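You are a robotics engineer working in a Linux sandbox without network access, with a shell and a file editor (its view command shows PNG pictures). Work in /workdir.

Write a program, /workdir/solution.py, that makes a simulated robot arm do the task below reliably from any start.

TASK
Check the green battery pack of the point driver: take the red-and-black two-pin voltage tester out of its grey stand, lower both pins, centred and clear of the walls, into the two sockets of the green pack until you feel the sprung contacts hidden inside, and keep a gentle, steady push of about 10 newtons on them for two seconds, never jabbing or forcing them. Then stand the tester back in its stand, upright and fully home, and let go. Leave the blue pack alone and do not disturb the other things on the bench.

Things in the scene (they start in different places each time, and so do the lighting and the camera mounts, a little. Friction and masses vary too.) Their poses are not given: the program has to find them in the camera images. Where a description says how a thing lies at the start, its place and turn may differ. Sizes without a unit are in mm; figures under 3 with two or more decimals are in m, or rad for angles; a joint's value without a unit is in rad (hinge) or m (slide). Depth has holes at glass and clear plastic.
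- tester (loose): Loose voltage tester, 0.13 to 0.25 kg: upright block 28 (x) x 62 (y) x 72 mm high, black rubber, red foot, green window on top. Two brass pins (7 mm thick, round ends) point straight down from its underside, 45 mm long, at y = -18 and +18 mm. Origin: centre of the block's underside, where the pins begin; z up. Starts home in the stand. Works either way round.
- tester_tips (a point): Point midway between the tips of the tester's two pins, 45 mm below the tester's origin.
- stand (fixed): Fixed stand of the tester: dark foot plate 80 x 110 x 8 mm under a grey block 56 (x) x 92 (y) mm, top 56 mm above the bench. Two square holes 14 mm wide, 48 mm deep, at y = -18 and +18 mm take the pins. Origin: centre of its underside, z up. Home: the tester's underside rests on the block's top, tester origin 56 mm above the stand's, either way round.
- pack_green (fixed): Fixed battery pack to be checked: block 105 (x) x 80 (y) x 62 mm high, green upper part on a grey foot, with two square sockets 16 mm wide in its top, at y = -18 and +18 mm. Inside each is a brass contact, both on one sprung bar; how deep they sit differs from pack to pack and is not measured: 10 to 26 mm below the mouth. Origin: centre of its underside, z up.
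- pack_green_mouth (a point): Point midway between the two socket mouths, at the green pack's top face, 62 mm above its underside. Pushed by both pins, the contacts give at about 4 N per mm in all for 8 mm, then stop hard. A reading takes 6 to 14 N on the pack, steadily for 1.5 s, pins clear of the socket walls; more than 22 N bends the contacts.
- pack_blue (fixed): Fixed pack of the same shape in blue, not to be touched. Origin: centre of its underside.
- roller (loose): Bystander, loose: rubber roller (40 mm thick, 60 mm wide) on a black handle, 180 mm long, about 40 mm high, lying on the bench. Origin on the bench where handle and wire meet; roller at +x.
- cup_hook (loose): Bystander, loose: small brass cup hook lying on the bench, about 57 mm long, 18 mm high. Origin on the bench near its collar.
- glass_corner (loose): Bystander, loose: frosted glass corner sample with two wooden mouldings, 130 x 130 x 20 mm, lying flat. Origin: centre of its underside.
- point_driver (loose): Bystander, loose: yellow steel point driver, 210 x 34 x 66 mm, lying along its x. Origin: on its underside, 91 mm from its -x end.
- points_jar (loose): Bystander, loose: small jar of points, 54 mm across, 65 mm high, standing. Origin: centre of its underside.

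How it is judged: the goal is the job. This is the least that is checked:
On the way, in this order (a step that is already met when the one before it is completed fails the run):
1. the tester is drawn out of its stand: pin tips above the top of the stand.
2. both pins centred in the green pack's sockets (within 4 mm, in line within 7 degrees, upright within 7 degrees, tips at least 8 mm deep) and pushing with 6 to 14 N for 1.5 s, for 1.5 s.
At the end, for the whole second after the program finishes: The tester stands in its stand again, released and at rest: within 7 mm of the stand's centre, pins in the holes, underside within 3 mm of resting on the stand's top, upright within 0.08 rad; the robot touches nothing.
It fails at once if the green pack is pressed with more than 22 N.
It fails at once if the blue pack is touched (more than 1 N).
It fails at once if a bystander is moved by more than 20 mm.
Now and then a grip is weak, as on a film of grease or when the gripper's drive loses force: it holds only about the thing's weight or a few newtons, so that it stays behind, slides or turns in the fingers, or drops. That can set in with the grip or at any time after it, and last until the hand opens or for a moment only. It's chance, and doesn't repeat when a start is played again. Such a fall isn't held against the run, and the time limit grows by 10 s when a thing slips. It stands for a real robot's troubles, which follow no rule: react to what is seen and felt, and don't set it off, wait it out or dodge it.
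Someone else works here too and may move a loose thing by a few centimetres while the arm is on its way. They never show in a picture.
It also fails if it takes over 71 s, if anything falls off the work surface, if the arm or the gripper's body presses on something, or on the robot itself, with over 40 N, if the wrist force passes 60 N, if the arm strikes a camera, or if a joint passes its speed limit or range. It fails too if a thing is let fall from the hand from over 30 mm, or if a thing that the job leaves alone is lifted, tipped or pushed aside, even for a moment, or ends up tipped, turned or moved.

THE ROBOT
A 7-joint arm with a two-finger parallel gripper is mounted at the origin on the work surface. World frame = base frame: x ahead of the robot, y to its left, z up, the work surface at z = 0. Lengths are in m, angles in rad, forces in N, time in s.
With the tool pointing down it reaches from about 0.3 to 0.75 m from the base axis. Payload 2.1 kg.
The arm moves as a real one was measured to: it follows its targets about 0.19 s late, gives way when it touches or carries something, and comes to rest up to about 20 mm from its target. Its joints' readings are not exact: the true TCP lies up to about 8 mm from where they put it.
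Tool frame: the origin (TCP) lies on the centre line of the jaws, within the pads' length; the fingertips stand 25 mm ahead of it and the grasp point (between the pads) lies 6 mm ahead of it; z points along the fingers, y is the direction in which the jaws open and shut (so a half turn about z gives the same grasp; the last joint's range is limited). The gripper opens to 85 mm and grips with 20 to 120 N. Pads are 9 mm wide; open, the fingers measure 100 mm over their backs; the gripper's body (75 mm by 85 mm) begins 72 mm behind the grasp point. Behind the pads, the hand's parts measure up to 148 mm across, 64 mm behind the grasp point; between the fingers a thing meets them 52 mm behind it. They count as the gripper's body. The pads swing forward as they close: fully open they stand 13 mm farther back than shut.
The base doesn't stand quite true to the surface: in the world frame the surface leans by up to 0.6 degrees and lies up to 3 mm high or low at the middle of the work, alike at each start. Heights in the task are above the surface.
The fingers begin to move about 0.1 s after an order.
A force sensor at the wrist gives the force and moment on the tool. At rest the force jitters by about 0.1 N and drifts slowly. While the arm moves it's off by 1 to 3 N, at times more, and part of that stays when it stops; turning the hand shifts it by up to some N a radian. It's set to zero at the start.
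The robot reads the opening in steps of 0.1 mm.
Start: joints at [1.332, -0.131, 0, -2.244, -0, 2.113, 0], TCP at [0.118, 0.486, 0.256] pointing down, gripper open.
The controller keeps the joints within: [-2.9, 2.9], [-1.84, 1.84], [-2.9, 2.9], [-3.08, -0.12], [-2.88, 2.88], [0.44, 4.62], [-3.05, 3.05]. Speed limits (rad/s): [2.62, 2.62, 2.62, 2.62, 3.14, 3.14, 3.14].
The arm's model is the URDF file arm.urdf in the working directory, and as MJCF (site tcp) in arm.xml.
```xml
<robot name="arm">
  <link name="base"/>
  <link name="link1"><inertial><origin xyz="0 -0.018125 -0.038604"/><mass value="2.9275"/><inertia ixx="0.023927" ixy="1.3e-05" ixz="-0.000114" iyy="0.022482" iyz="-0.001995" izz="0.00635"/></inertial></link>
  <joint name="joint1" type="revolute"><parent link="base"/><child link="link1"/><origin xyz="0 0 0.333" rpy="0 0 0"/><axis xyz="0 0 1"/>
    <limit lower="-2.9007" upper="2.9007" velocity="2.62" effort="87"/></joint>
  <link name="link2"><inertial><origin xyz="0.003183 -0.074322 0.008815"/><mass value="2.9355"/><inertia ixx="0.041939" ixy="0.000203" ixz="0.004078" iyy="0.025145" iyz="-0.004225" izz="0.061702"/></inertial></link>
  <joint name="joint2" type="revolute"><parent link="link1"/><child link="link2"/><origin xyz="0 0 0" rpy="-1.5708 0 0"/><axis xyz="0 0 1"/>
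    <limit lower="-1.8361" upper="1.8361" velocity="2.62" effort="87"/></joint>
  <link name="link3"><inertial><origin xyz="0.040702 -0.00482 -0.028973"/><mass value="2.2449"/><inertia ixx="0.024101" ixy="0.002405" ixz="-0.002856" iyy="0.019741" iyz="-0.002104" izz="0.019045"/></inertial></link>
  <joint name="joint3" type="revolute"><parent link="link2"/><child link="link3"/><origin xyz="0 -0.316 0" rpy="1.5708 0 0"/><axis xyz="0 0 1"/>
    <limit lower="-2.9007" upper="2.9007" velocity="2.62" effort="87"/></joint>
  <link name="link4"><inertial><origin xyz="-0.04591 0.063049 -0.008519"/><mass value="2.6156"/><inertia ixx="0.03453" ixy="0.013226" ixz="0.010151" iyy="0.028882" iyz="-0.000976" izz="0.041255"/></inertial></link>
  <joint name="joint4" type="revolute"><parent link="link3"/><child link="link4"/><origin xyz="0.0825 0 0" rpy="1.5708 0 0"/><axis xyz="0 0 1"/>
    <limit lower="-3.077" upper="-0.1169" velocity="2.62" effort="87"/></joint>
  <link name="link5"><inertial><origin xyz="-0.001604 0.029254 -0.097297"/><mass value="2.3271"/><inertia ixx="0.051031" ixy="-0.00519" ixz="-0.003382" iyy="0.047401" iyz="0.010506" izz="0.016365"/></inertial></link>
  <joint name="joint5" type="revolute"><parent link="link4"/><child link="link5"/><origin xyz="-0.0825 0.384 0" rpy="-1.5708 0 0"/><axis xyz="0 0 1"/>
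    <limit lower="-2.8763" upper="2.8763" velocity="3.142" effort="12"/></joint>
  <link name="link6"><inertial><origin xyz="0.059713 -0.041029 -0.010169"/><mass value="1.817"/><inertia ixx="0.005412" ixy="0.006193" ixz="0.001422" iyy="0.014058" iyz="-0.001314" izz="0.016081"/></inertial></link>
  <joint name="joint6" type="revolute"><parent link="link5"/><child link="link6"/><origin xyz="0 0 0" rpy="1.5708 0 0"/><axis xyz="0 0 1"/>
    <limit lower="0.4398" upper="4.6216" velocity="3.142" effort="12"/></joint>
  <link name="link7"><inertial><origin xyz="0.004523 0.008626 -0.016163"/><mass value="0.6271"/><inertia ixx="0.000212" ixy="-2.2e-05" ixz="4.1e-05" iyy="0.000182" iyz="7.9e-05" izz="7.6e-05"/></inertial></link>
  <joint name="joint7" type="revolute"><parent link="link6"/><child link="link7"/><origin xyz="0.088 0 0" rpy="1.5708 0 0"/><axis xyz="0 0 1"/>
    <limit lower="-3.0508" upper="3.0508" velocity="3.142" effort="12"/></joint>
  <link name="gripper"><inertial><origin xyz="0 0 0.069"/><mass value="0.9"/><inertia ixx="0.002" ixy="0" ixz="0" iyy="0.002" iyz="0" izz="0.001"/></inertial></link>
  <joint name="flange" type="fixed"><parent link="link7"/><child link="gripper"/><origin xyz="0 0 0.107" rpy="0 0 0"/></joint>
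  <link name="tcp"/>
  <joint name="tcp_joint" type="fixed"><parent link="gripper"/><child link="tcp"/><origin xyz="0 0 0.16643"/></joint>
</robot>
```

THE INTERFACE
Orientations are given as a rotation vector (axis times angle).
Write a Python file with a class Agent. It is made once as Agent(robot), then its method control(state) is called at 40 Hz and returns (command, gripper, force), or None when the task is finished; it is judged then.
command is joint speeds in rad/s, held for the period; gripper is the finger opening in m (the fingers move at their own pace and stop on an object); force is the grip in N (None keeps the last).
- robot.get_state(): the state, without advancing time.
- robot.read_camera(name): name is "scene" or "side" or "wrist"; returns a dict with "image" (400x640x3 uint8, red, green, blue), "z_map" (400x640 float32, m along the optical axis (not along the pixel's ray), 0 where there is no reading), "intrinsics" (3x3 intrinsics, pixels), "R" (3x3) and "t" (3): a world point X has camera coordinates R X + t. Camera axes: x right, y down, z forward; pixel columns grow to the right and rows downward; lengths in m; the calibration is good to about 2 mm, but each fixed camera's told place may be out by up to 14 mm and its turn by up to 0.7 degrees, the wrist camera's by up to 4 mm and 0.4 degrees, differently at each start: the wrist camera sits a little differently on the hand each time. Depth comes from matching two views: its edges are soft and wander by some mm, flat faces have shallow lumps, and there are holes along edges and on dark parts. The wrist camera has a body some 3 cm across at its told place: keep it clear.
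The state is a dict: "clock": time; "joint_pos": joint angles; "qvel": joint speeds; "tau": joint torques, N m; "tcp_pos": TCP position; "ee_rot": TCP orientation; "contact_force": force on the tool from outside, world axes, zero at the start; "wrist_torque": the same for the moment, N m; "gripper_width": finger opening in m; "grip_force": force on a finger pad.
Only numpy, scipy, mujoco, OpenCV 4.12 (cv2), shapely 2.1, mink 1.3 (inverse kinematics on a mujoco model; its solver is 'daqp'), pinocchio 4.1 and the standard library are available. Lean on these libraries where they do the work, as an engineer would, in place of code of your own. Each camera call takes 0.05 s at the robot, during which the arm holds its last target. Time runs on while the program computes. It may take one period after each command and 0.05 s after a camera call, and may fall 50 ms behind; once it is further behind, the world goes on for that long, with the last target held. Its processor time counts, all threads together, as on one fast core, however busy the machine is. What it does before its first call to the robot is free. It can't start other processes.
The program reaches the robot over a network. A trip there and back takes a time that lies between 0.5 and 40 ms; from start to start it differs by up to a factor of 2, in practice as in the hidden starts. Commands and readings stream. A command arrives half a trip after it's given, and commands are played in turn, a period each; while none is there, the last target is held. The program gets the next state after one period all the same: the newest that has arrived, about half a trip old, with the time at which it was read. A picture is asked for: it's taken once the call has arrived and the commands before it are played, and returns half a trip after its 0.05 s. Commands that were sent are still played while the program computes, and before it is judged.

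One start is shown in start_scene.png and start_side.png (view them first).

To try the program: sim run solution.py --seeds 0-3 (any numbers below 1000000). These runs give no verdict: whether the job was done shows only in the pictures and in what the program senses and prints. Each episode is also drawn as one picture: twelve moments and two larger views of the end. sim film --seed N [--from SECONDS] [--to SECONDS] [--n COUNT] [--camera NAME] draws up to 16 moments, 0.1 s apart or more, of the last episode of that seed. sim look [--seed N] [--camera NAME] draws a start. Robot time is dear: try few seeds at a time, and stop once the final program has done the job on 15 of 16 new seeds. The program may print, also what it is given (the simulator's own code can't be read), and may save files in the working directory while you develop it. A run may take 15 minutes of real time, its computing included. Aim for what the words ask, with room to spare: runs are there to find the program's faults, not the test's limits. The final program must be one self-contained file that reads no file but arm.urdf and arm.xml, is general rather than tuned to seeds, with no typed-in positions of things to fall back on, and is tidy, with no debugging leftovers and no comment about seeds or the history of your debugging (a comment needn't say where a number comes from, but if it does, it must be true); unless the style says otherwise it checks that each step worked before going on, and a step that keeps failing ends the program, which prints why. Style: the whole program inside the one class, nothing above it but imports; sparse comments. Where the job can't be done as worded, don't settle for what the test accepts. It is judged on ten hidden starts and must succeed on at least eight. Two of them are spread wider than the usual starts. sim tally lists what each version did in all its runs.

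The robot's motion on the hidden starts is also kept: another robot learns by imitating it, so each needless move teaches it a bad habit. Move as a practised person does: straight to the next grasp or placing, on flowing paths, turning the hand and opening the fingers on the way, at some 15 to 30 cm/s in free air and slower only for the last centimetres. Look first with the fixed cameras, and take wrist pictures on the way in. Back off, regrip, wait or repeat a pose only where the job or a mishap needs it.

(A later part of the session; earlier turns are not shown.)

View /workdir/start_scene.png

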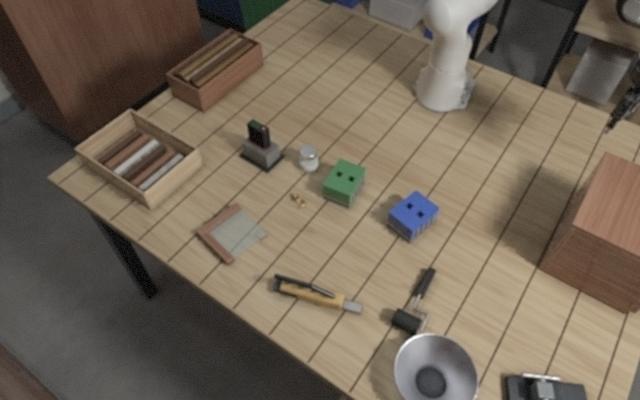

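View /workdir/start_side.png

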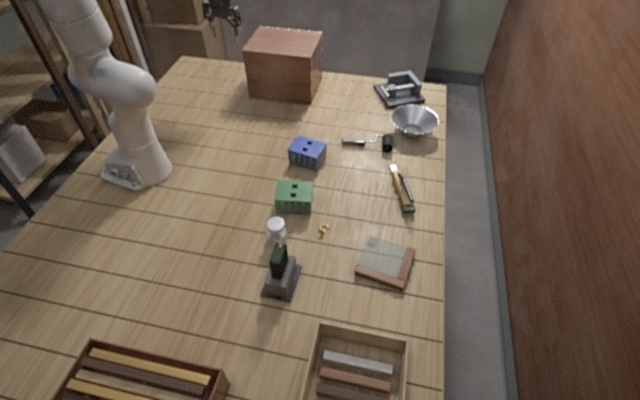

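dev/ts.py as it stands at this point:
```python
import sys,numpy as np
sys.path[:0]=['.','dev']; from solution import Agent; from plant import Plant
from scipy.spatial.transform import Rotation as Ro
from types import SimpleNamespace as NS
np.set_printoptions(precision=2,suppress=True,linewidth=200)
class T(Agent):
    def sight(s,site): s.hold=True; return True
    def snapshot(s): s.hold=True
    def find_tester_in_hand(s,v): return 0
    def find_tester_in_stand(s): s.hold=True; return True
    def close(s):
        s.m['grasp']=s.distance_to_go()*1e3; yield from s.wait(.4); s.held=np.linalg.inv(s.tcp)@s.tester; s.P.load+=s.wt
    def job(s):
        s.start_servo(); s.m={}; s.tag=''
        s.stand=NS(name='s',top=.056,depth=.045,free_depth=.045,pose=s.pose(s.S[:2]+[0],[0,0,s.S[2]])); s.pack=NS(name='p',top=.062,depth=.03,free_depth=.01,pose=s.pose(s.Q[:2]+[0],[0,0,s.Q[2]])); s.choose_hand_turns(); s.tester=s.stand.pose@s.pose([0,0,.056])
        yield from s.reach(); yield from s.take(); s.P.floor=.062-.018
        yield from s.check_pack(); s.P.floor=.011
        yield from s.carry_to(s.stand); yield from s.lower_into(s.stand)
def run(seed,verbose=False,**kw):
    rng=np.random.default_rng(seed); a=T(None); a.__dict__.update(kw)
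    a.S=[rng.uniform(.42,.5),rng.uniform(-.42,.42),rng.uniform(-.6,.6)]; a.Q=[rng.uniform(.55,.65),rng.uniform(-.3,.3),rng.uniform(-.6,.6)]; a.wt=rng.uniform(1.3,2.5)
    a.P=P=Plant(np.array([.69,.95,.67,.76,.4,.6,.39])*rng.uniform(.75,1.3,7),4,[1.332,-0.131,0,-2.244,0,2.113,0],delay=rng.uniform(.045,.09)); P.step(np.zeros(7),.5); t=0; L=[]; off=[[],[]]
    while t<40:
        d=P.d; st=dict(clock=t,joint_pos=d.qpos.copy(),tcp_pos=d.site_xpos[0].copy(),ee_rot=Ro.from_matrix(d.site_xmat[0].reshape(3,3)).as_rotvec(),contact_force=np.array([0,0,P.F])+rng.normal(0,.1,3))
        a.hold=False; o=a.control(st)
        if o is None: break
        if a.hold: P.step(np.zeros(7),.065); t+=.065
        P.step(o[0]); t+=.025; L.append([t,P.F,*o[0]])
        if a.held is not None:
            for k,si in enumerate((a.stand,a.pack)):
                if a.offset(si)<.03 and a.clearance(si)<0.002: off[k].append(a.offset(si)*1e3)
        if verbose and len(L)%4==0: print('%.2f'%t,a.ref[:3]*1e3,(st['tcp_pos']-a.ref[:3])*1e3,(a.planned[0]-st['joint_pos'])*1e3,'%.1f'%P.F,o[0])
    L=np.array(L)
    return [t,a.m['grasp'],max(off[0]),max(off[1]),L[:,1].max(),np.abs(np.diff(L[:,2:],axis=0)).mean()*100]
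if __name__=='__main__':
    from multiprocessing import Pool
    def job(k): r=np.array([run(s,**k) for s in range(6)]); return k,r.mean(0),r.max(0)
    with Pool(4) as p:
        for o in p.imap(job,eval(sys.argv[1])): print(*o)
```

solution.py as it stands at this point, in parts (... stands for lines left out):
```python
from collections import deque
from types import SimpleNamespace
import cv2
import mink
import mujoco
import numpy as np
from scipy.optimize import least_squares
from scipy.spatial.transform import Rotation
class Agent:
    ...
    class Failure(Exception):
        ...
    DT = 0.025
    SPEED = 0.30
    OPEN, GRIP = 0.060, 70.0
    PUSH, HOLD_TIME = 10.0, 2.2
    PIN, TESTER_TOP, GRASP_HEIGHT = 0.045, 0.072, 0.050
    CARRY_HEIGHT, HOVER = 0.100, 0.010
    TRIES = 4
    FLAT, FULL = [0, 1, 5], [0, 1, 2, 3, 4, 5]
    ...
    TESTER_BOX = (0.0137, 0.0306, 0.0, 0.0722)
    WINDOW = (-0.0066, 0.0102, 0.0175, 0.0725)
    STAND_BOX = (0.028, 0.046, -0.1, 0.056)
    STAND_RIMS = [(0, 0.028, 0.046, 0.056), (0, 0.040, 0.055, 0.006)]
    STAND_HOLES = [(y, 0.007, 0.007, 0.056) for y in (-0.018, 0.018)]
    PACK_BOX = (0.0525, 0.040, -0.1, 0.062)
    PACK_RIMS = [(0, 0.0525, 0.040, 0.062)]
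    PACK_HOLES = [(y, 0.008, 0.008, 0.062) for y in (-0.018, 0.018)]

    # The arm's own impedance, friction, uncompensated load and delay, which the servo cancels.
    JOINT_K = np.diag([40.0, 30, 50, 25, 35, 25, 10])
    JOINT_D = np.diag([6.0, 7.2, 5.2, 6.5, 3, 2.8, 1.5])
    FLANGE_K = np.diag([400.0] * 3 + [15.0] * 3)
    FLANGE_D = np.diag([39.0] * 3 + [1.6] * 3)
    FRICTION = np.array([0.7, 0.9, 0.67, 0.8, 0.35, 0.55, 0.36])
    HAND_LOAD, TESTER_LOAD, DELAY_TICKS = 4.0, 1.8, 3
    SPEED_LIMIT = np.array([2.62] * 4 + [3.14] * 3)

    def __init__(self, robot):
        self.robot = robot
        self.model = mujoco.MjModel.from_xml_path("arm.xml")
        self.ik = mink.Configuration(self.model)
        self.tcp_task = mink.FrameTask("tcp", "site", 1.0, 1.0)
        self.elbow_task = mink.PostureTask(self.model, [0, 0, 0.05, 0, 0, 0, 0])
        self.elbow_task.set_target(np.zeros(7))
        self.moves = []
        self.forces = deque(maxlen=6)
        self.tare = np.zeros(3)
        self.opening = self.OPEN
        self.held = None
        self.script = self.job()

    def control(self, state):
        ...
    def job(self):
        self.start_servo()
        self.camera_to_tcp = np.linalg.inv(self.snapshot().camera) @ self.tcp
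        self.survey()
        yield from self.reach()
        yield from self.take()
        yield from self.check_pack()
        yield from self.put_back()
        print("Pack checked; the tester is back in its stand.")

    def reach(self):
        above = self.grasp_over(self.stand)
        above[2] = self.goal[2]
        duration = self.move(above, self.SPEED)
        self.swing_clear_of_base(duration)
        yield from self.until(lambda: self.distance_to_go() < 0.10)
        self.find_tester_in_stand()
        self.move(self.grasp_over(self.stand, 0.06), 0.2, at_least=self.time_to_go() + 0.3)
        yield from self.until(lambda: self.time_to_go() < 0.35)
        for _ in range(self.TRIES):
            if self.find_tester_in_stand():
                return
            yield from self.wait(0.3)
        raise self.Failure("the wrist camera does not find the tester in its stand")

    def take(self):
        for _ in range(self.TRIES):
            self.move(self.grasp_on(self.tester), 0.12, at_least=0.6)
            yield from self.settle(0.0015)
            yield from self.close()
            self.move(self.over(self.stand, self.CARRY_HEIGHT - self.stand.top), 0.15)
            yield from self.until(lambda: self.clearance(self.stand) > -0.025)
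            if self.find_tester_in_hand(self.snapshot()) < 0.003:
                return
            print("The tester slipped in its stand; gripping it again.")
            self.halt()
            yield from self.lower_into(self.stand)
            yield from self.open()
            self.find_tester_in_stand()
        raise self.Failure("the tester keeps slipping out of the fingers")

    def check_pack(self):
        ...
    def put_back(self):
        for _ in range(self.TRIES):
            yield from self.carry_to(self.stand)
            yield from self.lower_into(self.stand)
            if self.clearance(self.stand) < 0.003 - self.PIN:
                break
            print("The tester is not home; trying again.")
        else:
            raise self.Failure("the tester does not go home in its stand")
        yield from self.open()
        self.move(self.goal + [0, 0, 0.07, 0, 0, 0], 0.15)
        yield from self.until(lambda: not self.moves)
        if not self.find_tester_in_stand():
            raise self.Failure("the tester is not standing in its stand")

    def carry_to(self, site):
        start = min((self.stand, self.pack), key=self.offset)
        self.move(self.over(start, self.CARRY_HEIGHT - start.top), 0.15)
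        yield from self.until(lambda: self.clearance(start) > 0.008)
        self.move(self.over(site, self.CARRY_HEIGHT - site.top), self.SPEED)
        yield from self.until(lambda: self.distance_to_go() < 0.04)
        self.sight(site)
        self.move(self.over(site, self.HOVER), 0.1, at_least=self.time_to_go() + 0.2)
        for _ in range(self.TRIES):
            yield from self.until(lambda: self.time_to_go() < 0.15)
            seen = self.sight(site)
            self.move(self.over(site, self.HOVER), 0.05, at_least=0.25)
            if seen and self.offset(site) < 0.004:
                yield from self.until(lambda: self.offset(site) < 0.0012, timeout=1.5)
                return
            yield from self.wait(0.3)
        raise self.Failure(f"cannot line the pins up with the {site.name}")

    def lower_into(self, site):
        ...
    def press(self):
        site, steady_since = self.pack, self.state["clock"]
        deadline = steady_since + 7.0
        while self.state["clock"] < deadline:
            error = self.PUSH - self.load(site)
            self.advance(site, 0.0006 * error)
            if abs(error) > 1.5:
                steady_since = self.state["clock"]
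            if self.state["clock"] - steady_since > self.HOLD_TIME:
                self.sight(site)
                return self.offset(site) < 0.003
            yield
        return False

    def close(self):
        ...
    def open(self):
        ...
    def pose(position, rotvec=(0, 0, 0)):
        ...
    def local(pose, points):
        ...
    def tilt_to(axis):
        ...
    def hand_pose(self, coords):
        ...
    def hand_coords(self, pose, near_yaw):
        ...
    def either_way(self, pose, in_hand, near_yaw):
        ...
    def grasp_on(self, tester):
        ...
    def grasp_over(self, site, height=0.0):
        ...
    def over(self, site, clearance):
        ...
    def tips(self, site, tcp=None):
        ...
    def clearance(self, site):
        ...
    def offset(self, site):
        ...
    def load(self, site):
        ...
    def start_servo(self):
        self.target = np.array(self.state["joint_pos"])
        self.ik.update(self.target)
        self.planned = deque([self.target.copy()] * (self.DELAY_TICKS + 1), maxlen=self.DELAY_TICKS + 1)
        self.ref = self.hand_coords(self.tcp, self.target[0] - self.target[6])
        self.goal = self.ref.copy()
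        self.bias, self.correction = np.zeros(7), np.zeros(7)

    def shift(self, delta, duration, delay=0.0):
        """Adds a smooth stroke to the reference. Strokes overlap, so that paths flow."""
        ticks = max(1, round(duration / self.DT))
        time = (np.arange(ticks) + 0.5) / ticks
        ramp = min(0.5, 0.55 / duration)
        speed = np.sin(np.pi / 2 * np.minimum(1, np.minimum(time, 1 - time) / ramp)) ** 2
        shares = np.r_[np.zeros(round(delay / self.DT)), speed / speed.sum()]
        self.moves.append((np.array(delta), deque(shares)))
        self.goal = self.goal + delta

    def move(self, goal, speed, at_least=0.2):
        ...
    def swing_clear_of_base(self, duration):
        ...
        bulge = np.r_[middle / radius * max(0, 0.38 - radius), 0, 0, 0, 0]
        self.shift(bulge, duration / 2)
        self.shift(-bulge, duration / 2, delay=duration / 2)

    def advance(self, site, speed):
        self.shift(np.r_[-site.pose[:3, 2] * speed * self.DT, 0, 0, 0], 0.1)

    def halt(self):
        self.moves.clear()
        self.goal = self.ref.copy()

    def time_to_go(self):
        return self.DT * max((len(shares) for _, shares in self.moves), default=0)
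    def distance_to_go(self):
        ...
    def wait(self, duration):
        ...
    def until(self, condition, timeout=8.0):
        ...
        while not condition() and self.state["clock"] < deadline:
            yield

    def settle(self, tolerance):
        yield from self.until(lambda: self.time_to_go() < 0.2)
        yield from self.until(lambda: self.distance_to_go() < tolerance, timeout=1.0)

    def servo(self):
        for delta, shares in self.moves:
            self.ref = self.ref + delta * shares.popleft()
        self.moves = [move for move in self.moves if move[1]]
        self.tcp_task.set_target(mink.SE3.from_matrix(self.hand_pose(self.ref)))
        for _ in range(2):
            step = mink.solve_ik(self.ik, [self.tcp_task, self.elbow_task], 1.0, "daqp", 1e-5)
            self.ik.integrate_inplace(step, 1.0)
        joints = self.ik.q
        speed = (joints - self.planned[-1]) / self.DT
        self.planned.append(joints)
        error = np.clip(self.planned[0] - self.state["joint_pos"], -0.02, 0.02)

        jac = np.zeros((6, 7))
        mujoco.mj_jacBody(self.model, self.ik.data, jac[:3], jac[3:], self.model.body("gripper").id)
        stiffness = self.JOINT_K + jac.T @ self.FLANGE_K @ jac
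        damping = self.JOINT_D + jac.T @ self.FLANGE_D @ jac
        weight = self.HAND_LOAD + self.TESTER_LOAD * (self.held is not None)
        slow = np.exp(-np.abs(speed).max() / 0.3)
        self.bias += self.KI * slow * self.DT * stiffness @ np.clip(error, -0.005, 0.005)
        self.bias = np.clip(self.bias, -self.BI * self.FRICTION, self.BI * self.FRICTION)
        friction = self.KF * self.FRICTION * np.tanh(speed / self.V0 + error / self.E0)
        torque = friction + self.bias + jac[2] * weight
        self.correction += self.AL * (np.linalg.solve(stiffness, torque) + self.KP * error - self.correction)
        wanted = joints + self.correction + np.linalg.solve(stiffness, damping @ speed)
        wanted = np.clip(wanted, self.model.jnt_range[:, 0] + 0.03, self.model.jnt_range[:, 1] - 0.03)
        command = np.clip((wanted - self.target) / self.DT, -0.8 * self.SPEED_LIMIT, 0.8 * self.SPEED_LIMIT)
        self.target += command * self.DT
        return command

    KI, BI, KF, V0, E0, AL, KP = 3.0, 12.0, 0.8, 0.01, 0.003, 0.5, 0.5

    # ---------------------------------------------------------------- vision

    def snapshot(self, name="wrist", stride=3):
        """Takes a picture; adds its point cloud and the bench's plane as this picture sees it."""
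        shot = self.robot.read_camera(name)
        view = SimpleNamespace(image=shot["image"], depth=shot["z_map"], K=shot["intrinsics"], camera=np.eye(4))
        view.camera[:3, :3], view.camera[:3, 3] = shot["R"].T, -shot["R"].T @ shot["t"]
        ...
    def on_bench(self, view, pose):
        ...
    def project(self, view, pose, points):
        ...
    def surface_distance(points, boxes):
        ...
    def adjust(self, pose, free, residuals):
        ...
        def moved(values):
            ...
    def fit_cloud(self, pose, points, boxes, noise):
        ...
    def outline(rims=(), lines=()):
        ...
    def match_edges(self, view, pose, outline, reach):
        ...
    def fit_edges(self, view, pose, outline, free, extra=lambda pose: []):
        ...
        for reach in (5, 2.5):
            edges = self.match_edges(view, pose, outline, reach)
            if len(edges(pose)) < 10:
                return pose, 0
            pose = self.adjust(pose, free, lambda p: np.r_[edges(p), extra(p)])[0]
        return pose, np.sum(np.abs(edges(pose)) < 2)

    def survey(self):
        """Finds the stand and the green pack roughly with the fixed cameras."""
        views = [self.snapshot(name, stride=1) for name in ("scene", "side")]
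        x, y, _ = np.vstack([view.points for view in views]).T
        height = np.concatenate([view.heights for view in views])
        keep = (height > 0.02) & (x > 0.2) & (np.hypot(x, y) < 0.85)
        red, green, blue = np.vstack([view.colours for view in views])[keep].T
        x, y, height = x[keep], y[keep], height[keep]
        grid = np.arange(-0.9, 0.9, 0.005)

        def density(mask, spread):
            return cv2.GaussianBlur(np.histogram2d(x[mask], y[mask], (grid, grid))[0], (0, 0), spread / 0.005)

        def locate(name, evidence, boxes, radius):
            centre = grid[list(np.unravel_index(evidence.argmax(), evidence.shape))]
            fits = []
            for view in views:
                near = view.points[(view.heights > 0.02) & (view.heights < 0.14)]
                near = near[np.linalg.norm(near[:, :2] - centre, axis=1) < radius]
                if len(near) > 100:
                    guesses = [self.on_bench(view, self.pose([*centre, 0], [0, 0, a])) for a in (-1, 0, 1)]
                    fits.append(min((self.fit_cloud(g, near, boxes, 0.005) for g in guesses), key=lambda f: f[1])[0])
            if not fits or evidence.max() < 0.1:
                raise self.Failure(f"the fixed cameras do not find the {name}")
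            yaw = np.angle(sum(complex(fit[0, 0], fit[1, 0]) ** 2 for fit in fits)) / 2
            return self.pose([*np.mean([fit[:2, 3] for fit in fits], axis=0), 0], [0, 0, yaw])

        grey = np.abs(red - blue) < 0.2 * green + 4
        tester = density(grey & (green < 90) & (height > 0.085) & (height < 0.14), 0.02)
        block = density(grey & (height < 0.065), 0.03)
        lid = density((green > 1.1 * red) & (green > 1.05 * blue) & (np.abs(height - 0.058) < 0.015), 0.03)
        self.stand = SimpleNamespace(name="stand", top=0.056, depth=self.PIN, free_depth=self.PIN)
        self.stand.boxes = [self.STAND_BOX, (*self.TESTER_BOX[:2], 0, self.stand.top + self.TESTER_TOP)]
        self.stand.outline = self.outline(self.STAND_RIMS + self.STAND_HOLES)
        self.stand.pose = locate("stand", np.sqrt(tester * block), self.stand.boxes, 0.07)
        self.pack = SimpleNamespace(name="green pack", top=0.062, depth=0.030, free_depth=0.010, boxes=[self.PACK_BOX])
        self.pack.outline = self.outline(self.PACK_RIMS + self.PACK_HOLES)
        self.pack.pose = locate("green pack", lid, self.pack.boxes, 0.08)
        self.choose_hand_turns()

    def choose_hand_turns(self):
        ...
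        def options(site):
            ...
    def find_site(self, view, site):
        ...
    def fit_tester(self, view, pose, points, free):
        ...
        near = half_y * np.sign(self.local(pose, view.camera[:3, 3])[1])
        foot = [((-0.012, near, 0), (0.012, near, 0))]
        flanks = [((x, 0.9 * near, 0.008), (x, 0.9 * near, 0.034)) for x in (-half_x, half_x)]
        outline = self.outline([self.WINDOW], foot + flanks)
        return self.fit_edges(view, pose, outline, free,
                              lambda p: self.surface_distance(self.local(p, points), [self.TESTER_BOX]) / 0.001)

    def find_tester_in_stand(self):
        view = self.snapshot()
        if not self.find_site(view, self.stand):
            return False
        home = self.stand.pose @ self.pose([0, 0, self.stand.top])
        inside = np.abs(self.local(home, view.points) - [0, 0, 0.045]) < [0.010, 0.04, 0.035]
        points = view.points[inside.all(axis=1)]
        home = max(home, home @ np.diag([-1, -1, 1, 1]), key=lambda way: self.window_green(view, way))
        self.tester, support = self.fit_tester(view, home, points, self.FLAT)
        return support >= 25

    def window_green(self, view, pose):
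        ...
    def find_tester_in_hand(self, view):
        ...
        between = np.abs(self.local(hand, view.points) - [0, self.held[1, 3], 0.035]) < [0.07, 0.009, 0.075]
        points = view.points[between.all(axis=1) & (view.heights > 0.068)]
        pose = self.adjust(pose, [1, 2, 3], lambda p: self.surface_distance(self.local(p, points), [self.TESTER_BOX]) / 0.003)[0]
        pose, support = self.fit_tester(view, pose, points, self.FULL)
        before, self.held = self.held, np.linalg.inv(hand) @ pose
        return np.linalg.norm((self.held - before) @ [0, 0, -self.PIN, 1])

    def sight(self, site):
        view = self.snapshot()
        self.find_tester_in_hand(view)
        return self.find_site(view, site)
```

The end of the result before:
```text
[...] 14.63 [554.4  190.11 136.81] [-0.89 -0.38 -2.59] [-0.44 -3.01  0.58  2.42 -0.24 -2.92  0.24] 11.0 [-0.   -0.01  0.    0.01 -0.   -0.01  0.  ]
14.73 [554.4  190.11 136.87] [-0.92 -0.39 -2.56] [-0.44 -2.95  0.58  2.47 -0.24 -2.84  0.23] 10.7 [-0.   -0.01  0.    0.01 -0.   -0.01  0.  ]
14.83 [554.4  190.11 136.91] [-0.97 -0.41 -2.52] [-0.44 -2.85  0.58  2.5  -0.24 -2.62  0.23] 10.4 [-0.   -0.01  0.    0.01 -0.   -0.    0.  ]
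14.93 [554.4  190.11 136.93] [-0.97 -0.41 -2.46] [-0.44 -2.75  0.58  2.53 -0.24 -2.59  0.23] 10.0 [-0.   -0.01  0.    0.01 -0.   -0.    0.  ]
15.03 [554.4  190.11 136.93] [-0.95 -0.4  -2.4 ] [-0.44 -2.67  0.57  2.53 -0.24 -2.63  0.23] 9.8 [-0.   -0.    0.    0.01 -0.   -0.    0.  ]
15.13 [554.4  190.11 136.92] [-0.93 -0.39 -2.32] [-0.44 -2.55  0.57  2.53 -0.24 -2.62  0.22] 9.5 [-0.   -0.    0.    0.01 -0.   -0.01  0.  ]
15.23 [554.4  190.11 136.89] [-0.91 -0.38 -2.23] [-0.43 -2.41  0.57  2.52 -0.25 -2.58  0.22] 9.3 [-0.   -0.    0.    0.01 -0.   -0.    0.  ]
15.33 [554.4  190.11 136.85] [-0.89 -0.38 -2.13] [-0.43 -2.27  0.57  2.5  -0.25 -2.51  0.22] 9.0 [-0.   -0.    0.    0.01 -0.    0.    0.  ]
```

```bash
cd /workdir; python - <<'E'
s=open('solution.py').read()
a=s.index("    def servo(self):"); b=s.index("    # ---------------------------------------------------------------- vision")
s=s[:a]+'''    def plan_ahead(self):
        """Brings the joint plan up to the clock, and a period further if a picture is to hold the arm."""
        while self.plan_clock < self.state["clock"] + self.DT * (0.5 + self.picture_due):
            self.plan_clock += self.DT
            for delta, shares in self.moves:
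                self.ref = self.ref + delta * shares.popleft()
            self.moves = [move for move in self.moves if move[1]]
            self.tcp_task.set_target(mink.SE3.from_matrix(self.hand_pose(self.ref)))
            for _ in range(2):
                step = mink.solve_ik(self.ik, [self.tcp_task, self.elbow_task], 1.0, "daqp", 1e-5)
                self.ik.integrate_inplace(step, 1.0)
            self.plan.append(self.ik.q)

    def servo(self):
        """Joint speeds that steer the arm's soft, sticky controller along the plan."""
        self.plan_ahead()
        plan = np.array(self.plan)
        speed = (plan[-1] - plan[-2]) / self.DT
        acceleration = (plan[-1] - plan[-2] - plan[-3] + plan[-4]) / (2 * self.DT**2)
        times = self.plan_clock + self.DT * np.arange(1 - len(plan), 1)
        expected = np.array([np.interp(self.state["clock"] - self.DELAY, times, joint) for joint in plan.T])
        error = np.clip(expected - self.state["joint_pos"], -0.02, 0.02)

        jac, inertia = np.zeros((6, 7)), np.zeros((7, 7))
        data = self.ik.data
        mujoco.mj_jacBody(self.model, data, jac[:3], jac[3:], self.model.body("gripper").id)
        mujoco.mj_fwdPosition(self.model, data)
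        mujoco.mj_mulM(self.model, data, inertia[0], acceleration)
        stiffness = self.JOINT_K + jac.T @ self.FLANGE_K @ jac
        damping = self.JOINT_D + jac.T @ self.FLANGE_D @ jac
        weight = self.HAND_LOAD + self.TESTER_LOAD * (self.held is not None)
        slow = np.exp(-np.abs(speed).max() / self.SL)
        self.bias += self.KI * slow * self.DT * stiffness @ np.clip(error, -self.EC, self.EC)
        self.bias = np.clip(self.bias, -self.BI * self.FRICTION, self.BI * self.FRICTION)
        friction = self.KF * self.FRICTION * np.tanh(speed / self.V0 + error / self.E0)
        torque = friction + self.bias + jac[2] * (weight - self.push) + self.KM * inertia[0]
        self.correction += self.AL * (np.linalg.solve(stiffness, torque) + self.KP * error - self.correction)
        wanted = plan[-1] + self.correction + np.linalg.solve(stiffness, damping @ speed)
        wanted = np.clip(wanted, self.model.jnt_range[:, 0] + 0.03, self.model.jnt_range[:, 1] - 0.03)
        command = np.clip((wanted - self.target) / self.DT, -0.7 * self.SPEED_LIMIT, 0.7 * self.SPEED_LIMIT)
        self.target += command * self.DT
        return command

    KI, BI, KF, V0, E0, AL, KP, KM, SL, EC, KPUSH = 2.0, 2.0, 0.8, 0.01, 0.003, 0.6, 0.3, 1.0, 0.3, 0.004, 3.0

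'''+s[b:]
s=s.replace("HAND_LOAD, TESTER_LOAD, DELAY_TICKS = 4.0, 1.8, 3","HAND_LOAD, TESTER_LOAD, DELAY = 4.0, 1.8, 0.07")
s=s.replace("        self.planned = deque([self.target.copy()] * (self.DELAY_TICKS + 1), maxlen=self.DELAY_TICKS + 1)\n","        self.plan = deque([self.target.copy()] * 8, maxlen=8)\n        self.plan_clock = self.state[\"clock\"]\n")
s=s.replace("        self.held = None\n        self.script","        self.held = None\n        self.push = 0.0\n        self.picture_due = False\n        self.script")
s=s.replace('''        self.start_servo()
        self.camera_to_tcp = np.linalg.inv(self.snapshot().camera) @ self.tcp
        self.survey()
''','''        self.start_servo()
        self.camera_to_tcp = np.linalg.inv(self.snapshot().camera) @ self.tcp
        self.survey()
        yield
''')
s=s.replace('''    def survey(self):''','''    def look(self):
        """Takes a wrist picture on the move."""
        self.picture_due = True
        yield
        self.picture_due = False
        return self.snapshot()

    def survey(self):''')
s=s.replace("    def find_tester_in_stand(self):\n        view = self.snapshot()\n","    def find_tester_in_stand(self):\n        view = yield from self.look()\n")
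s=s.replace("    def sight(self, site):\n        view = self.snapshot()\n","    def sight(self, site):\n        view = yield from self.look()\n")
s=s.replace("        self.find_tester_in_stand()","        yield from self.find_tester_in_stand()").replace("if self.find_tester_in_stand()","if (yield from self.find_tester_in_stand())").replace("if not self.find_tester_in_stand()","if not (yield from self.find_tester_in_stand())")
s=s.replace("    self.sight(site)","    yield from self.sight(site)").replace("seen = self.sight","seen = yield from self.sight").replace("self.find_tester_in_hand(self.snapshot())","self.find_tester_in_hand((yield from self.look()))")
s=s.replace('''            self.advance(site, 0.0006 * error)
''','''            self.push = np.clip(self.push + self.KPUSH * error * self.DT, 0, 18)
            self.yield_to(site)
''')
s=s.replace('''                yield from self.sight(site)
                return self.offset''','''                yield from self.sight(site)
                self.push = 0.0
                return self.offset''')
s=s.replace('''    def halt(self):''','''    def yield_to(self, site):
        """Lets the reference follow the hand along the holes, so that only the push acts there."""
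        axis = site.pose[:3, 2]
        self.shift(np.r_[0.2 * axis * (axis @ (self.tcp[:3, 3] - self.goal[:3])), 0, 0, 0], 0.1)

    def halt(self):''')
s=s.replace('''        ticks = max(1, round(duration / self.DT))
''','''        ticks = max(1, round(duration / self.DT))
''')
open('solution.py','w').write(s)
s=open('dev/ts.py').read()
s=s.replace("    def sight(s,site): s.hold=True; return True","    def sight(s,site): yield from s.look(); return True").replace("def find_tester_in_stand(s): s.hold=True; return True","def find_tester_in_stand(s): yield from s.look(); return True")
s=s.replace("(a.planned[0]-st['joint_pos'])*1e3","(a.plan[-4]-st['joint_pos'])*1e3")
s=s.replace("if a.offset(si)<.03 and a.clearance(si)<0.002: off[k].append(a.offset(si)*1e3)","if a.offset(si)<.03 and a.clearance(si)<0.002: off[k].append(a.offset(si)*1e3)")
s=s.replace("delay=rng.uniform(.045,.09)","delay=rng.uniform(.04,.075)")
open('dev/ts.py','w').write(s)
E
export OMP_NUM_THREADS=1 OPENBLAS_NUM_THREADS=1; python dev/ts.py "[{},dict(KP=0),dict(KP=.7),dict(KI=1),dict(KI=4),dict(KF=.6),dict(KF=1.),dict(E0=.0015),dict(E0=.006),dict(V0=.004),dict(V0=.03),dict(AL=.3),dict(AL=1),dict(BI=1),dict(KM=0),dict(SL=.1)]"; python -c "
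import sys; sys.path.insert(0,'dev'); import ts; print(ts.run(0,True))" | sed -n '25,135p' | cut -c1-130
```

```text
{} [16.97  1.43  2.13  7.98 10.05  2.34] [17.95  1.47  2.74  8.76 10.24  2.8 ]
{'KP': 0} [17.2   1.44  3.02  7.57 10.18  2.27] [18.14  1.5   5.03  8.99 10.38  2.65]
{'KP': 0.7} [16.02  1.36  2.38  7.87 10.05  2.56] [17.32  1.47  3.73  9.08 10.2   3.12]
{'KI': 1} [17.63  2.09  2.01  8.6  10.08  2.26] [19.27  2.29  2.5   8.84 10.14  2.79]
{'KI': 4} [15.94  1.27  2.83  7.13  9.99  2.49] [17.62  1.43  3.88  7.8  10.1   2.85]
{'KF': 0.6} [17.29  1.48  3.54  8.36 10.26  2.07] [18.3   1.5   4.99  8.98 10.43  2.37]
{'KF': 1.0} [17.27  1.47  2.76  7.63 10.05  2.55] [18.02  1.55  3.5   8.77 10.33  2.81]
{'E0': 0.0015} [16.84  1.44  2.84  7.47 10.19  2.39] [17.82  1.48  5.11  8.56 10.46  2.81]
{'E0': 0.006} [17.52  1.46  2.18  7.24 10.07  2.25] [18.55  1.49  3.17  8.23 10.41  2.66]
{'V0': 0.004} [17.36  1.45  1.98  6.46 10.56  2.41] [17.85  1.48  2.44  7.49 11.11  2.66]
{'V0': 0.03} [17.13  1.46  2.07  8.04 10.18  2.13] [18.15  1.49  2.8   8.82 10.4   2.41]
{'AL': 0.3} [16.64  1.31  2.8   7.31 10.49  1.98] [18.83  1.67  4.36  8.3  10.83  2.49]
{'AL': 1} [16.75  1.46  2.66  8.14 10.05  2.9 ] [17.77  1.48  3.46  9.46 10.29  3.45]
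{'BI': 1} [17.81  2.08  2.26  7.72 10.07  2.22] [19.17  2.54  3.51  8.29 10.24  2.52]
{'KM': 0} [16.15  0.89  2.81  7.54 10.06  2.4 ] [17.7   1.5   3.28  8.43 10.16  2.84]
{'SL': 0.1} [17.96  1.6   2.74  8.43 10.11  2.21] [19.13  1.8   3.43  8.98 10.37  2.62]
2.50 [441.04 -99.67 251.89] [-9.79 30.07  3.26] [-16.6   18.99   0.09  10.16   0.51   4.73 -12.64] 0.0 [-0.53  0.52 -0.    0.56  0
2.60 [ 452.45 -135.42  251.89] [-11.82  37.05   3.34] [-30.07  31.68   0.09  23.4    1.01   4.28 -23.12] 0.0 [-0.81  0.85  0.    1
2.76 [ 463.74 -170.78  248.99] [-7.46 24.82  6.55] [-15.46  22.23   0.07  14.17   1.58   2.32 -11.67] 0.0 [-0.1   0.2  -0.01 -0.21
2.86 [ 468.34 -185.19  239.79] [-4.72 16.71 13.95] [-11.41  20.33   0.05   6.55   1.64   8.93  -8.41] 0.0 [-0.01  0.18 -0.03 -0.41
2.96 [ 470.49 -191.9   223.73] [-1.92  7.07 22.28] [-4.79 17.69  0.04 -4.27  1.81 17.18 -3.77] 0.0 [ 0.04  0.19 -0.03 -0.43  0.   
3.06 [ 470.95 -193.37  203.9 ] [ 0.01  0.53 26.17] [ -0.3   14.64   0.02 -11.6    1.89  22.65  -0.68] 0.0 [ 0.14  0.26 -0.11 -0.14
3.16 [ 470.96 -193.38  181.53] [ 0.6  -0.79 27.05] [  0.38  18.69   0.01 -16.58   1.9   33.25  -0.26] 0.0 [-0.03  0.16 -0.   -0.1 
3.33 [ 470.96 -193.38  168.16] [ 0.01 -0.51  8.7 ] [ 0.38  1.43  0.01 -2.72  1.89  4.81 -0.26] 0.0 [-0.    0.03  0.   -0.04  0.   
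3.43 [ 470.96 -193.38  162.05] [ 0.52 -0.7   5.73] [ 0.38 -0.57  0.01 -4.6   1.89  4.92 -0.26] 0.0 [ 0.    0.23 -0.   -0.05  0.   
3.53 [ 470.96 -193.38  155.02] [ 1.38 -1.05  9.93] [ 0.38  4.1   0.01 -7.28  1.89  9.25 -0.26] 0.0 [ 0.    0.37 -0.   -0.08  0.   
3.63 [ 470.96 -193.38  144.84] [ 1.64 -1.15 16.74] [ 0.38 13.02  0.01 -8.39  1.89 16.26 -0.26] 0.0 [ 0.    0.27  0.   -0.08  0.   
3.73 [ 470.96 -193.38  133.  ] [ 1.15 -0.94 19.13] [ 0.38 17.46  0.01 -6.28  1.89 18.2  -0.26] 0.0 [ 0.    0.19  0.   -0.06  0.   
3.83 [ 470.96 -193.38  121.74] [ 0.41 -0.62 16.29] [ 0.38 14.83  0.01 -3.41  1.89 14.95 -0.26] 0.0 [ 0.    0.07  0.   -0.04  0.   
3.93 [ 470.96 -193.38  113.06] [ 0.04 -0.45 10.73] [ 0.38  8.27  0.01 -2.13  1.88  9.7  -0.26] 0.0 [ 0.   -0.01  0.   -0.04  0.   
4.03 [ 470.96 -193.38  107.98] [ 0.2  -0.5   5.25] [ 0.38  2.04  0.01 -2.61  1.88  5.23 -0.25] 0.0 [ 0.   -0.04  0.   -0.02  0.   
4.13 [ 470.96 -193.38  106.16] [ 0.68 -0.68  1.86] [ 0.38 -0.89  0.01 -3.66  1.76  3.05 -0.25] 0.0 [ 0.   -0.03 -0.   -0.02  0.   
4.23 [ 470.96 -193.38  106.  ] [ 1.11 -0.83  1.29] [ 0.38 -0.19  0.01 -4.13  1.55  2.9  -0.25] 0.0 [ 0.    0.06 -0.    0.   -0.   
4.33 [ 470.96 -193.38  106.  ] [ 1.21 -0.86  1.32] [ 0.38 -0.09  0.01 -4.15  1.46  2.64 -0.25] 0.0 [ 0.    0.01 -0.   -0.01  0.   
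4.43 [ 470.96 -193.38  106.  ] [ 1.21 -0.86  1.32] [ 0.38 -0.09  0.01 -4.15  1.46  2.64 -0.25] 0.0 [ 0.   -0.    0.   -0.01  0.   
4.53 [ 470.96 -193.38  106.  ] [ 1.13 -0.82  1.25] [ 0.38 -0.09  0.01 -3.95  1.37  2.64 -0.25] 0.0 [ 0.    0.    0.   -0.01  0.   
4.63 [ 470.96 -193.38  106.  ] [ 0.9  -0.71  1.07] [ 0.38 -0.09  0.01 -3.47  1.19  2.64 -0.25] 0.0 [ 0.  0.  0. -0. -0.  0.  0.]
4.73 [ 470.96 -193.38  106.  ] [ 0.63 -0.59  0.85] [ 0.38 -0.09  0.01 -2.92  1.13  2.64 -0.25] 0.0 [ 0.  0.  0.  0.  0.  0. -0.]
4.83 [ 470.96 -193.38  106.  ] [ 0.44 -0.51  0.7 ] [ 0.38 -0.09  0.01 -2.53  1.12  2.63 -0.25] 0.0 [ 0.  0.  0.  0.  0.  0. -0.]
4.93 [ 470.96 -193.38  106.  ] [ 0.36 -0.48  0.64] [ 0.38 -0.09  0.01 -2.37  1.08  2.63 -0.25] 0.0 [ 0.  0.  0. -0.  0.  0.  0.]
5.03 [ 470.96 -193.38  106.  ] [ 0.36 -0.46  0.63] [ 0.38 -0.09  0.01 -2.35  0.94  2.63 -0.25] 0.0 [ 0.   -0.    0.   -0.   -0.   
5.13 [ 470.96 -193.38  106.39] [-0.23 -0.2  -0.23] [ 0.38 -0.1   0.01 -1.08  0.8   2.62 -0.25] 0.0 [-0.   -0.21  0.    0.11 -0.   
5.23 [ 470.97 -193.39  109.03] [-0.94  0.1  -3.41] [ 0.38 -1.66  0.01  0.6   0.79  0.72 -0.25] 0.0 [-0.   -0.23  0.    0.06 -0.   
5.33 [ 470.99 -193.43  115.44] [-0.35 -0.12 -8.34] [ 0.36 -5.8   0.01  2.08  0.75 -7.98 -0.24] 0.0 [-0.   -0.3   0.    0.07 -0.   
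5.43 [ 471.04 -193.48  125.96] [  0.87  -0.59 -13.34] [  0.33  -9.16   0.01   5.45   0.68 -21.71  -0.22] 0.0 [-0.   -0.28  0.    0
5.53 [ 471.09 -193.55  139.64] [  0.81  -0.52 -16.65] [  0.28  -9.36   0.01   8.77   0.57 -27.27  -0.2 ] 0.0 [-0.   -0.21  0.    0
5.70 [ 471.19 -193.68  165.61] [  1.31  -0.65 -15.89] [  0.18  -4.99   0.01  10.48   0.36 -27.81  -0.19] 0.0 [-0.01 -0.68  0.    0
5.80 [ 471.26 -193.66  178.65] [  1.31  -0.72 -13.2 ] [  0.13  -1.04   0.01  12.64   0.25 -28.39  -0.19] 0.0 [ 0.15 -0.06 -0.07  0
5.90 [ 471.83 -191.21  188.19] [ -0.19  -2.78 -10.13] [  0.73   0.61   0.01  12.72   0.17 -23.36  -0.45] 0.0 [ 0.29 -0.12 -0.01 -0
6.00 [ 473.69 -182.57  193.57] [ -2.   -10.49  -5.75] [  6.19   0.82   0.     9.03   0.11 -17.79  -1.75] 0.0 [ 0.48 -0.19 -0.02 -0
6.10 [ 477.25 -165.82  195.46] [ -3.86 -20.41  -2.29] [ 13.13  -0.29  -0.02   5.01   0.09 -14.2   -1.22] 0.0 [ 0.61 -0.1  -0.03 -0
6.20 [ 482.37 -141.62  195.63] [ -4.37 -28.37  -0.5 ] [ 17.16  -3.22  -0.05  -0.55   0.09 -10.66  -2.03] 0.0 [ 0.64 -0.03 -0.04  0
6.30 [ 488.43 -113.02  195.63] [ -4.47 -31.42  -0.91] [17.04 -5.19 -0.08 -1.95  0.11 -9.46 -4.2 ] 0.0 [ 0.55  0.1  -0.03  0.11  0.
6.40 [494.66 -83.66 195.63] [ -4.2  -29.99  -1.27] [13.72 -4.9  -0.08 -0.92  0.11 -8.91 -6.34] 0.0 [ 0.57  0.45 -0.    0.42  0.   
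6.50 [500.88 -54.29 195.63] [ -4.38 -28.7   -1.18] [11.57 -2.33 -0.08  1.92  0.12 -9.31 -7.41] 0.0 [ 0.58  0.19 -0.    0.22  0.   
6.60 [507.1  -24.92 195.63] [ -5.72 -29.38  -0.69] [ 13.34   3.77  -0.08   8.09   0.12 -10.71  -6.65] 0.0 [ 0.58  0.23  0.    0.28
6.70 [513.32   4.44 195.63] [ -6.23 -30.76   0.16] [ 15.93   9.12  -0.07  12.84   0.11 -12.96  -5.26] 0.0 [ 0.56  0.27  0.    0.33
6.80 [519.55  33.81 195.63] [ -6.27 -31.61   0.7 ] [ 17.23  12.19  -0.07  15.59   0.1  -14.1   -4.51] 0.0 [ 0.54  0.31  0.    0.38
6.90 [525.77  63.18 195.63] [ -6.17 -31.72   0.75] [ 17.    13.33  -0.07  17.11   0.09 -14.48  -4.7 ] 0.0 [ 0.51  0.34  0.    0.44
7.00 [531.99  92.55 195.63] [ -6.03 -31.47   0.53] [ 16.04  13.53  -0.07  18.19   0.07 -14.88  -5.43] 0.0 [ 0.49  0.37  0.    0.5 
7.10 [538.19 121.82 195.63] [ -5.88 -31.15   0.3 ] [ 15.12  13.69  -0.07  19.26   0.05 -15.38  -6.21] 0.0 [ 0.41  0.35  0.    0.5 
7.20 [543.89 148.71 195.63] [ -5.24 -28.64   0.23] [ 14.01  13.91  -0.06  20.03   0.03 -15.71  -6.56] 0.0 [ 0.22  0.15  0.01  0.25
7.30 [548.28 169.44 195.63] [ -3.63 -21.43   0.28] [ 10.01  11.83  -0.05  17.46   0.01 -15.16  -5.73] 0.0 [ 0.08 -0.01  0.02  0.02
7.46 [551.68 185.46 194.6 ] [-0.47 -5.78  1.2 ] [ -0.01   3.6   -0.02   6.65  -0.02 -11.97  -0.37] 0.0 [-0.02  0.13  0.03 -0.23 -0
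7.56 [552.21 187.95 188.82] [ 0.69 -1.09  6.74] [-0.09  4.74 -0.    3.48 -0.03 -7.1   0.58] 0.0 [-0.02  0.09  0.05 -0.38 -0.02  0.
7.66 [552.23 188.04 179.09] [ 0.01 -0.73 12.83] [ 1.15  9.11  0.03 -1.18 -0.04  7.59  1.77] 0.0 [ 0.06  0.09  0.01 -0.03 -0.01  0.
7.76 [552.23 188.04 170.84] [-0.85 -1.02 11.75] [ 1.16 10.39  0.03 -1.55 -0.05 12.57  1.78] 0.0 [ 0.   -0.12  0.   -0.01  0.   -0.
7.93 [552.23 188.04 167.63] [-1.02 -1.07 -0.55] [ 1.16  0.59  0.03  2.34 -0.07  1.18  1.8 ] 0.0 [ 0.    0.12 -0.    0.4  -0.01 -0.
8.03 [552.23 188.04 167.63] [-0.56 -0.91 -1.77] [ 1.16 -1.58  0.03  2.32 -0.07 -1.85  1.8 ] 0.0 [ 0.   -0.01  0.    0.02 -0.   -0.
8.13 [552.23 188.04 166.06] [-0.47 -0.88  0.11] [ 1.15 -0.96  0.03  2.28 -0.07 -1.74  1.79] 0.0 [ 0.    0.    0.   -0.1   0.    0.
8.23 [552.23 188.04 163.56] [-0.46 -0.87  2.6 ] [ 1.15  2.05  0.03  0.49 -0.07  3.04  1.8 ] 0.0 [ 0.    0.03  0.   -0.03  0.    0.
8.33 [552.23 188.04 161.06] [-0.08 -0.74  4.05] [ 1.15  3.48  0.03 -1.39 -0.08  5.58  1.8 ] 0.0 [ 0.    0.04  0.   -0.03 -0.    0.
8.43 [552.23 188.04 158.56] [ 0.28 -0.62  4.86] [ 1.15  4.37  0.03 -2.11 -0.08  6.03  1.8 ] 0.0 [ 0.    0.05  0.   -0.02 -0.    0.
8.53 [552.23 188.04 156.06] [ 0.27 -0.62  4.83] [ 1.15  4.54  0.03 -1.68 -0.09  5.52  1.81] 0.0 [ 0.    0.04  0.   -0.02 -0.    0.
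8.63 [552.23 188.04 153.56] [ 0.09 -0.68  4.23] [ 1.15  3.91  0.03 -0.93 -0.09  4.61  1.81] 0.0 [ 0.    0.04  0.   -0.02 -0.    0.
8.73 [552.23 188.04 151.  ] [-0.03 -0.72  3.58] [ 1.14  2.87  0.02 -0.48 -0.1   3.65  1.81] 0.0 [ 0.    0.1  -0.   -0.02 -0.    0.
8.83 [552.23 188.04 146.19] [-0.   -0.7   5.38] [ 1.13  2.66  0.02 -0.82 -0.1   4.    1.82] 0.0 [ 0.   -0.62  0.   -0.02  0.01 -0.
8.93 [552.23 188.04 144.9 ] [ 0.15 -0.61  2.19] [ 1.07  1.97  0.02 -0.49 -0.11  2.4   1.82] 0.0 [ 0.    0.19  0.    0.03 -0.    0.
9.03 [552.23 188.04 143.7 ] [ 0.03 -0.57  0.38] [ 0.94 -1.06  0.02 -0.22 -0.12  0.22  1.82] 0.0 [-0.    0.01  0.   -0.02 -0.    0.
9.13 [552.23 188.04 142.5 ] [ 0.23 -0.42  1.15] [ 0.81 -0.12  0.02 -1.01 -0.12  1.37  1.82] 0.0 [-0.    0.02  0.   -0.02 -0.    0.
9.23 [552.23 188.04 141.3 ] [ 0.43 -0.31  1.99] [ 0.74  0.96  0.02 -1.74 -0.12  2.55  1.82] 0.0 [-0.    0.02  0.   -0.02 -0.    0.
9.33 [552.23 188.04 140.1 ] [ 0.5  -0.27  2.35] [ 0.73  1.55  0.02 -1.8  -0.12  2.83  1.82] 0.0 [ 0.    0.02  0.   -0.01 -0.    0.
9.43 [552.23 188.04 138.9 ] [ 0.36 -0.32  2.14] [ 0.72  1.54  0.02 -1.19 -0.13  2.32  1.82] 0.0 [ 0.    0.02  0.   -0.   -0.    0.
9.53 [552.23 188.04 137.7 ] [ 0.18 -0.35  1.66] [ 0.68  1.03  0.02 -0.62 -0.13  1.62  1.82] 0.0 [ 0.    0.02  0.   -0.   -0.    0.
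9.63 [552.23 188.04 136.5 ] [ 0.14 -0.31  1.28] [ 0.6   0.31  0.02 -0.62 -0.13  1.19  1.82] 0.0 [-0.    0.01  0.   -0.01 -0.    0.
9.73 [552.23 188.04 135.3 ] [ 0.32 -0.2   1.22] [ 0.52 -0.16  0.01 -1.16 -0.14  0.99  1.82] 2.3 [-0.    0.01  0.   -0.02 -0.    0.
9.83 [552.23 188.04 134.1 ] [1.03 0.06 2.48] [ 0.48  1.46  0.01 -1.87 -0.14  0.64  1.77] 1.5 [ 0.    0.03  0.   -0.02  0.    0.03 
9.93 [552.23 188.04 132.9 ] [1.22 0.13 3.66] [ 0.48  3.37  0.01 -2.31 -0.14  2.14  1.61] 2.0 [ 0.    0.03 -0.   -0.01  0.    0.04 
10.03 [552.23 188.04 132.37] [1.26 0.15 3.86] [ 0.47  5.08  0.01 -2.18 -0.15  2.97  1.56] 3.3 [ 0.   -0.58  0.    0.14  0.01 -1.06
10.13 [552.23 188.04 134.57] [1.44 0.23 1.53] [ 0.44  4.21  0.01 -1.45 -0.15  0.37  1.56] 3.4 [-0.    0.25 -0.    0.   -0.    0.12
10.23 [552.23 188.04 135.59] [1.6  0.33 1.09] [ 0.37  2.23  0.01 -0.38 -0.14 -3.64  1.54] 1.6 [-0.    0.    0.   -0.01  0.   -0.05
10.33 [552.23 188.04 136.09] [ 0.99  0.15 -0.23] [ 0.33  0.12  0.01  1.24 -0.14 -5.66  1.4 ] 5.0 [-0.    0.15  0.    0.03  0.    0
10.43 [552.23 188.04 135.91] [ 0.89  0.12 -0.26] [ 0.32 -0.61  0.01  1.49 -0.14 -6.27  1.32] 5.8 [ 0.   -0.    0.   -0.02  0.   -0
10.53 [552.23 188.04 135.62] [ 0.63  0.04 -0.77] [ 0.32 -1.65  0.01  1.36 -0.14 -5.79  1.31] 9.1 [ 0.    0.05 -0.   -0.03 -0.    0
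10.63 [552.23 188.04 135.12] [ 0.58  0.02 -0.42] [ 0.32 -1.27  0.01  1.14 -0.14 -4.97  1.31] 9.2 [ 0.   -0.03  0.   -0.    0.   -0
10.73 [552.23 188.04 134.87] [ 0.56  0.02 -0.23] [ 0.3  -0.65  0.    0.88 -0.15 -3.97  1.24] 9.5 [-0.    0.01  0.   -0.    0.   -0
10.83 [552.23 188.04 134.73] [ 0.55  0.04 -0.1 ] [ 0.26 -0.32  0.    0.75 -0.15 -3.51  1.11] 9.5 [-0.   -0.    0.   -0.    0.   -0
10.93 [552.23 188.04 134.67] [ 0.54  0.07 -0.04] [ 0.22 -0.14  0.    0.69 -0.15 -3.25  1.1 ] 9.5 [-0.    0.    0.   -0.   -0.   -0
11.03 [552.23 188.04 134.65] [ 0.53  0.08 -0.03] [ 0.2  -0.08  0.    0.66 -0.15 -3.14  1.09] 9.6 [ 0.  0.  0. -0. -0. -0.  0.]
11.13 [552.23 188.04 134.62] [ 0.51  0.07 -0.05] [ 0.2  -0.13  0.    0.65 -0.15 -3.09  1.09] 9.8 [ 0.  0. -0. -0. -0.  0.  0.]
11.23 [552.23 188.04 134.58] [ 0.5   0.07 -0.04] [ 0.2  -0.13 -0.    0.63 -0.15 -3.02  1.02] 9.9 [ 0. -0. -0.  0.  0. -0. -0.]
11.33 [552.23 188.04 134.55] [ 0.49  0.07 -0.03] [ 0.2  -0.1  -0.    0.61 -0.15 -2.94  0.93] 9.9 [ 0.  0. -0.  0.  0. -0. -0.]
11.43 [552.23 188.04 134.53] [ 0.49  0.08 -0.02] [ 0.19 -0.06 -0.    0.59 -0.15 -2.87  0.93] 9.9 [-0.   -0.    0.    0.   -0.   -0
11.53 [552.23 188.04 134.52] [ 0.48  0.09 -0.02] [ 0.17 -0.05 -0.    0.58 -0.15 -2.83  0.93] 10.0 [-0.  0.  0.  0. -0. -0.  0.]
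11.63 [552.23 188.04 134.51] [ 0.48  0.1  -0.01] [ 0.15 -0.03 -0.01  0.58 -0.15 -2.81  0.9 ] 10.0 [-0.   -0.    0.    0.    0.   -
11.73 [552.23 188.04 134.5 ] [ 0.47  0.1  -0.  ] [ 0.14 -0.02 -0.01  0.58 -0.15 -2.79  0.82] 10.0 [-0.   -0.   -0.    0.    0.   -
11.83 [552.23 188.04 134.5 ] [ 0.47  0.1  -0.  ] [ 0.14 -0.01 -0.01  0.57 -0.15 -2.77  0.79] 10.0 [ 0.   -0.   -0.    0.   -0.   -
11.93 [552.23 188.04 134.5 ] [ 0.47  0.1  -0.  ] [ 0.14 -0.01 -0.01  0.57 -0.16 -2.77  0.79] 10.0 [ 0.   -0.   -0.    0.   -0.   -
12.03 [552.23 188.04 134.5 ] [ 0.46  0.1  -0.  ] [ 0.13 -0.01 -0.01  0.57 -0.16 -2.74  0.78] 10.0 [ 0. -0.  0.  0. -0. -0.  0.]
12.13 [552.23 188.04 134.49] [ 0.41  0.09 -0.02] [ 0.12 -0.01 -0.01  0.57 -0.16 -2.54  0.74] 10.1 [-0.  0.  0.  0.  0.  0. -0.]
12.23 [552.23 188.04 134.48] [ 0.37  0.09 -0.02] [ 0.11  0.01 -0.01  0.57 -0.16 -2.38  0.67] 10.1 [-0. -0.  0.  0.  0. -0. -0.]
12.33 [552.23 188.04 134.47] [ 0.37  0.1  -0.01] [ 0.1   0.03 -0.01  0.56 -0.16 -2.35  0.66] 10.1 [ 0.   -0.    0.    0.   -0.   -
12.43 [552.23 188.04 134.47] [ 0.36  0.1  -0.  ] [ 0.1   0.04 -0.01  0.56 -0.16 -2.33  0.66] 10.1 [ 0. -0. -0.  0. -0. -0.  0.]
12.53 [552.23 188.04 134.46] [ 0.34  0.09 -0.01] [ 0.1   0.05 -0.02  0.56 -0.16 -2.23  0.66] 10.2 [ 0. -0. -0.  0. -0. -0.  0.]
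12.63 [552.23 188.04 134.46] [ 0.3   0.08 -0.02] [ 0.09  0.05 -0.02  0.56 -0.16 -2.06  0.63] 10.2 [ 0. -0. -0.  0.  0.  0. -0.]
12.73 [552.23 188.04 134.45] [ 0.29  0.08 -0.01] [ 0.09  0.07 -0.02  0.55 -0.16 -2.02  0.57] 10.2 [ 0.   -0.   -0.    0.    0.   -
12.89 [552.23 188.04 136.7 ] [ -4.73  -1.63 -10.92] [  0.08 -11.31  -0.02   6.47  -0.16  -1.2    0.56] 0.0 [-0.   -0.36  0.    0.0
12.99 [552.23 188.04 143.77] [ -5.88  -2.01 -21.22] [  0.07 -21.59  -0.02   8.36  -0.16  -8.32   0.55] 0.0 [-0.   -0.28 -0.    0.1
13.09 [552.23 188.04 155.93] [ -1.9   -0.65 -23.23] [  0.07 -21.46  -0.02   5.55  -0.14 -17.88   0.53] 0.0 [ 0.   -0.16 -0.    0.1
13.19 [552.23 188.04 170.56] [  0.83   0.27 -18.94] [  0.08 -13.38  -0.02   2.17  -0.12 -15.69   0.5 ] 0.0 [ 0.   -0.03 -0.    0.1
13.29 [552.21 187.95 183.68] [  1.07   0.43 -11.53] [ 0.08 -2.59 -0.02  1.67 -0.1  -8.23  0.46] 0.0 [-0.12 -0.02  0.06 -0.   -0.02
13.39 [551.68 185.46 192.13] [ 0.54  2.56 -4.17] [-0.41  4.95 -0.02  2.47 -0.08 -1.77  0.64] 0.0 [-0.23 -0.51  0.01 -0.84 -0.    0
13.49 [549.84 176.79 195.34] [ 0.8  10.43  0.29] [-5.57  3.63 -0.02 -1.   -0.07  2.38 -2.54] 0.0 [-0.38 -0.44  0.02 -0.67  0.    0
13.59 [546.29 160.02 195.63] [ 2.52 21.68  0.59] [-13.51  -6.26  -0.   -10.74  -0.05   6.28  -5.33] 0.0 [-0.5  -0.54  0.03 -0.57  
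13.69 [541.16 135.83 195.63] [ 3.21 29.96 -2.48] [-18.49 -16.53   0.02 -17.9   -0.04  12.5   -4.71] 0.0 [-0.54 -0.36  0.03 -0.45 -
13.79 [535.1  107.23 195.63] [ 4.65 33.07 -3.75] [-18.63 -20.86   0.04 -20.51  -0.02  13.55  -2.29] 0.0 [-0.49 -0.2   0.02 -0.26 -
13.89 [528.88  77.86 195.63] [ 5.74 31.37 -2.44] [-15.15 -18.07   0.06 -19.66   0.    13.65  -0.06] 0.0 [-0.53 -0.19  0.01 -0.25
```

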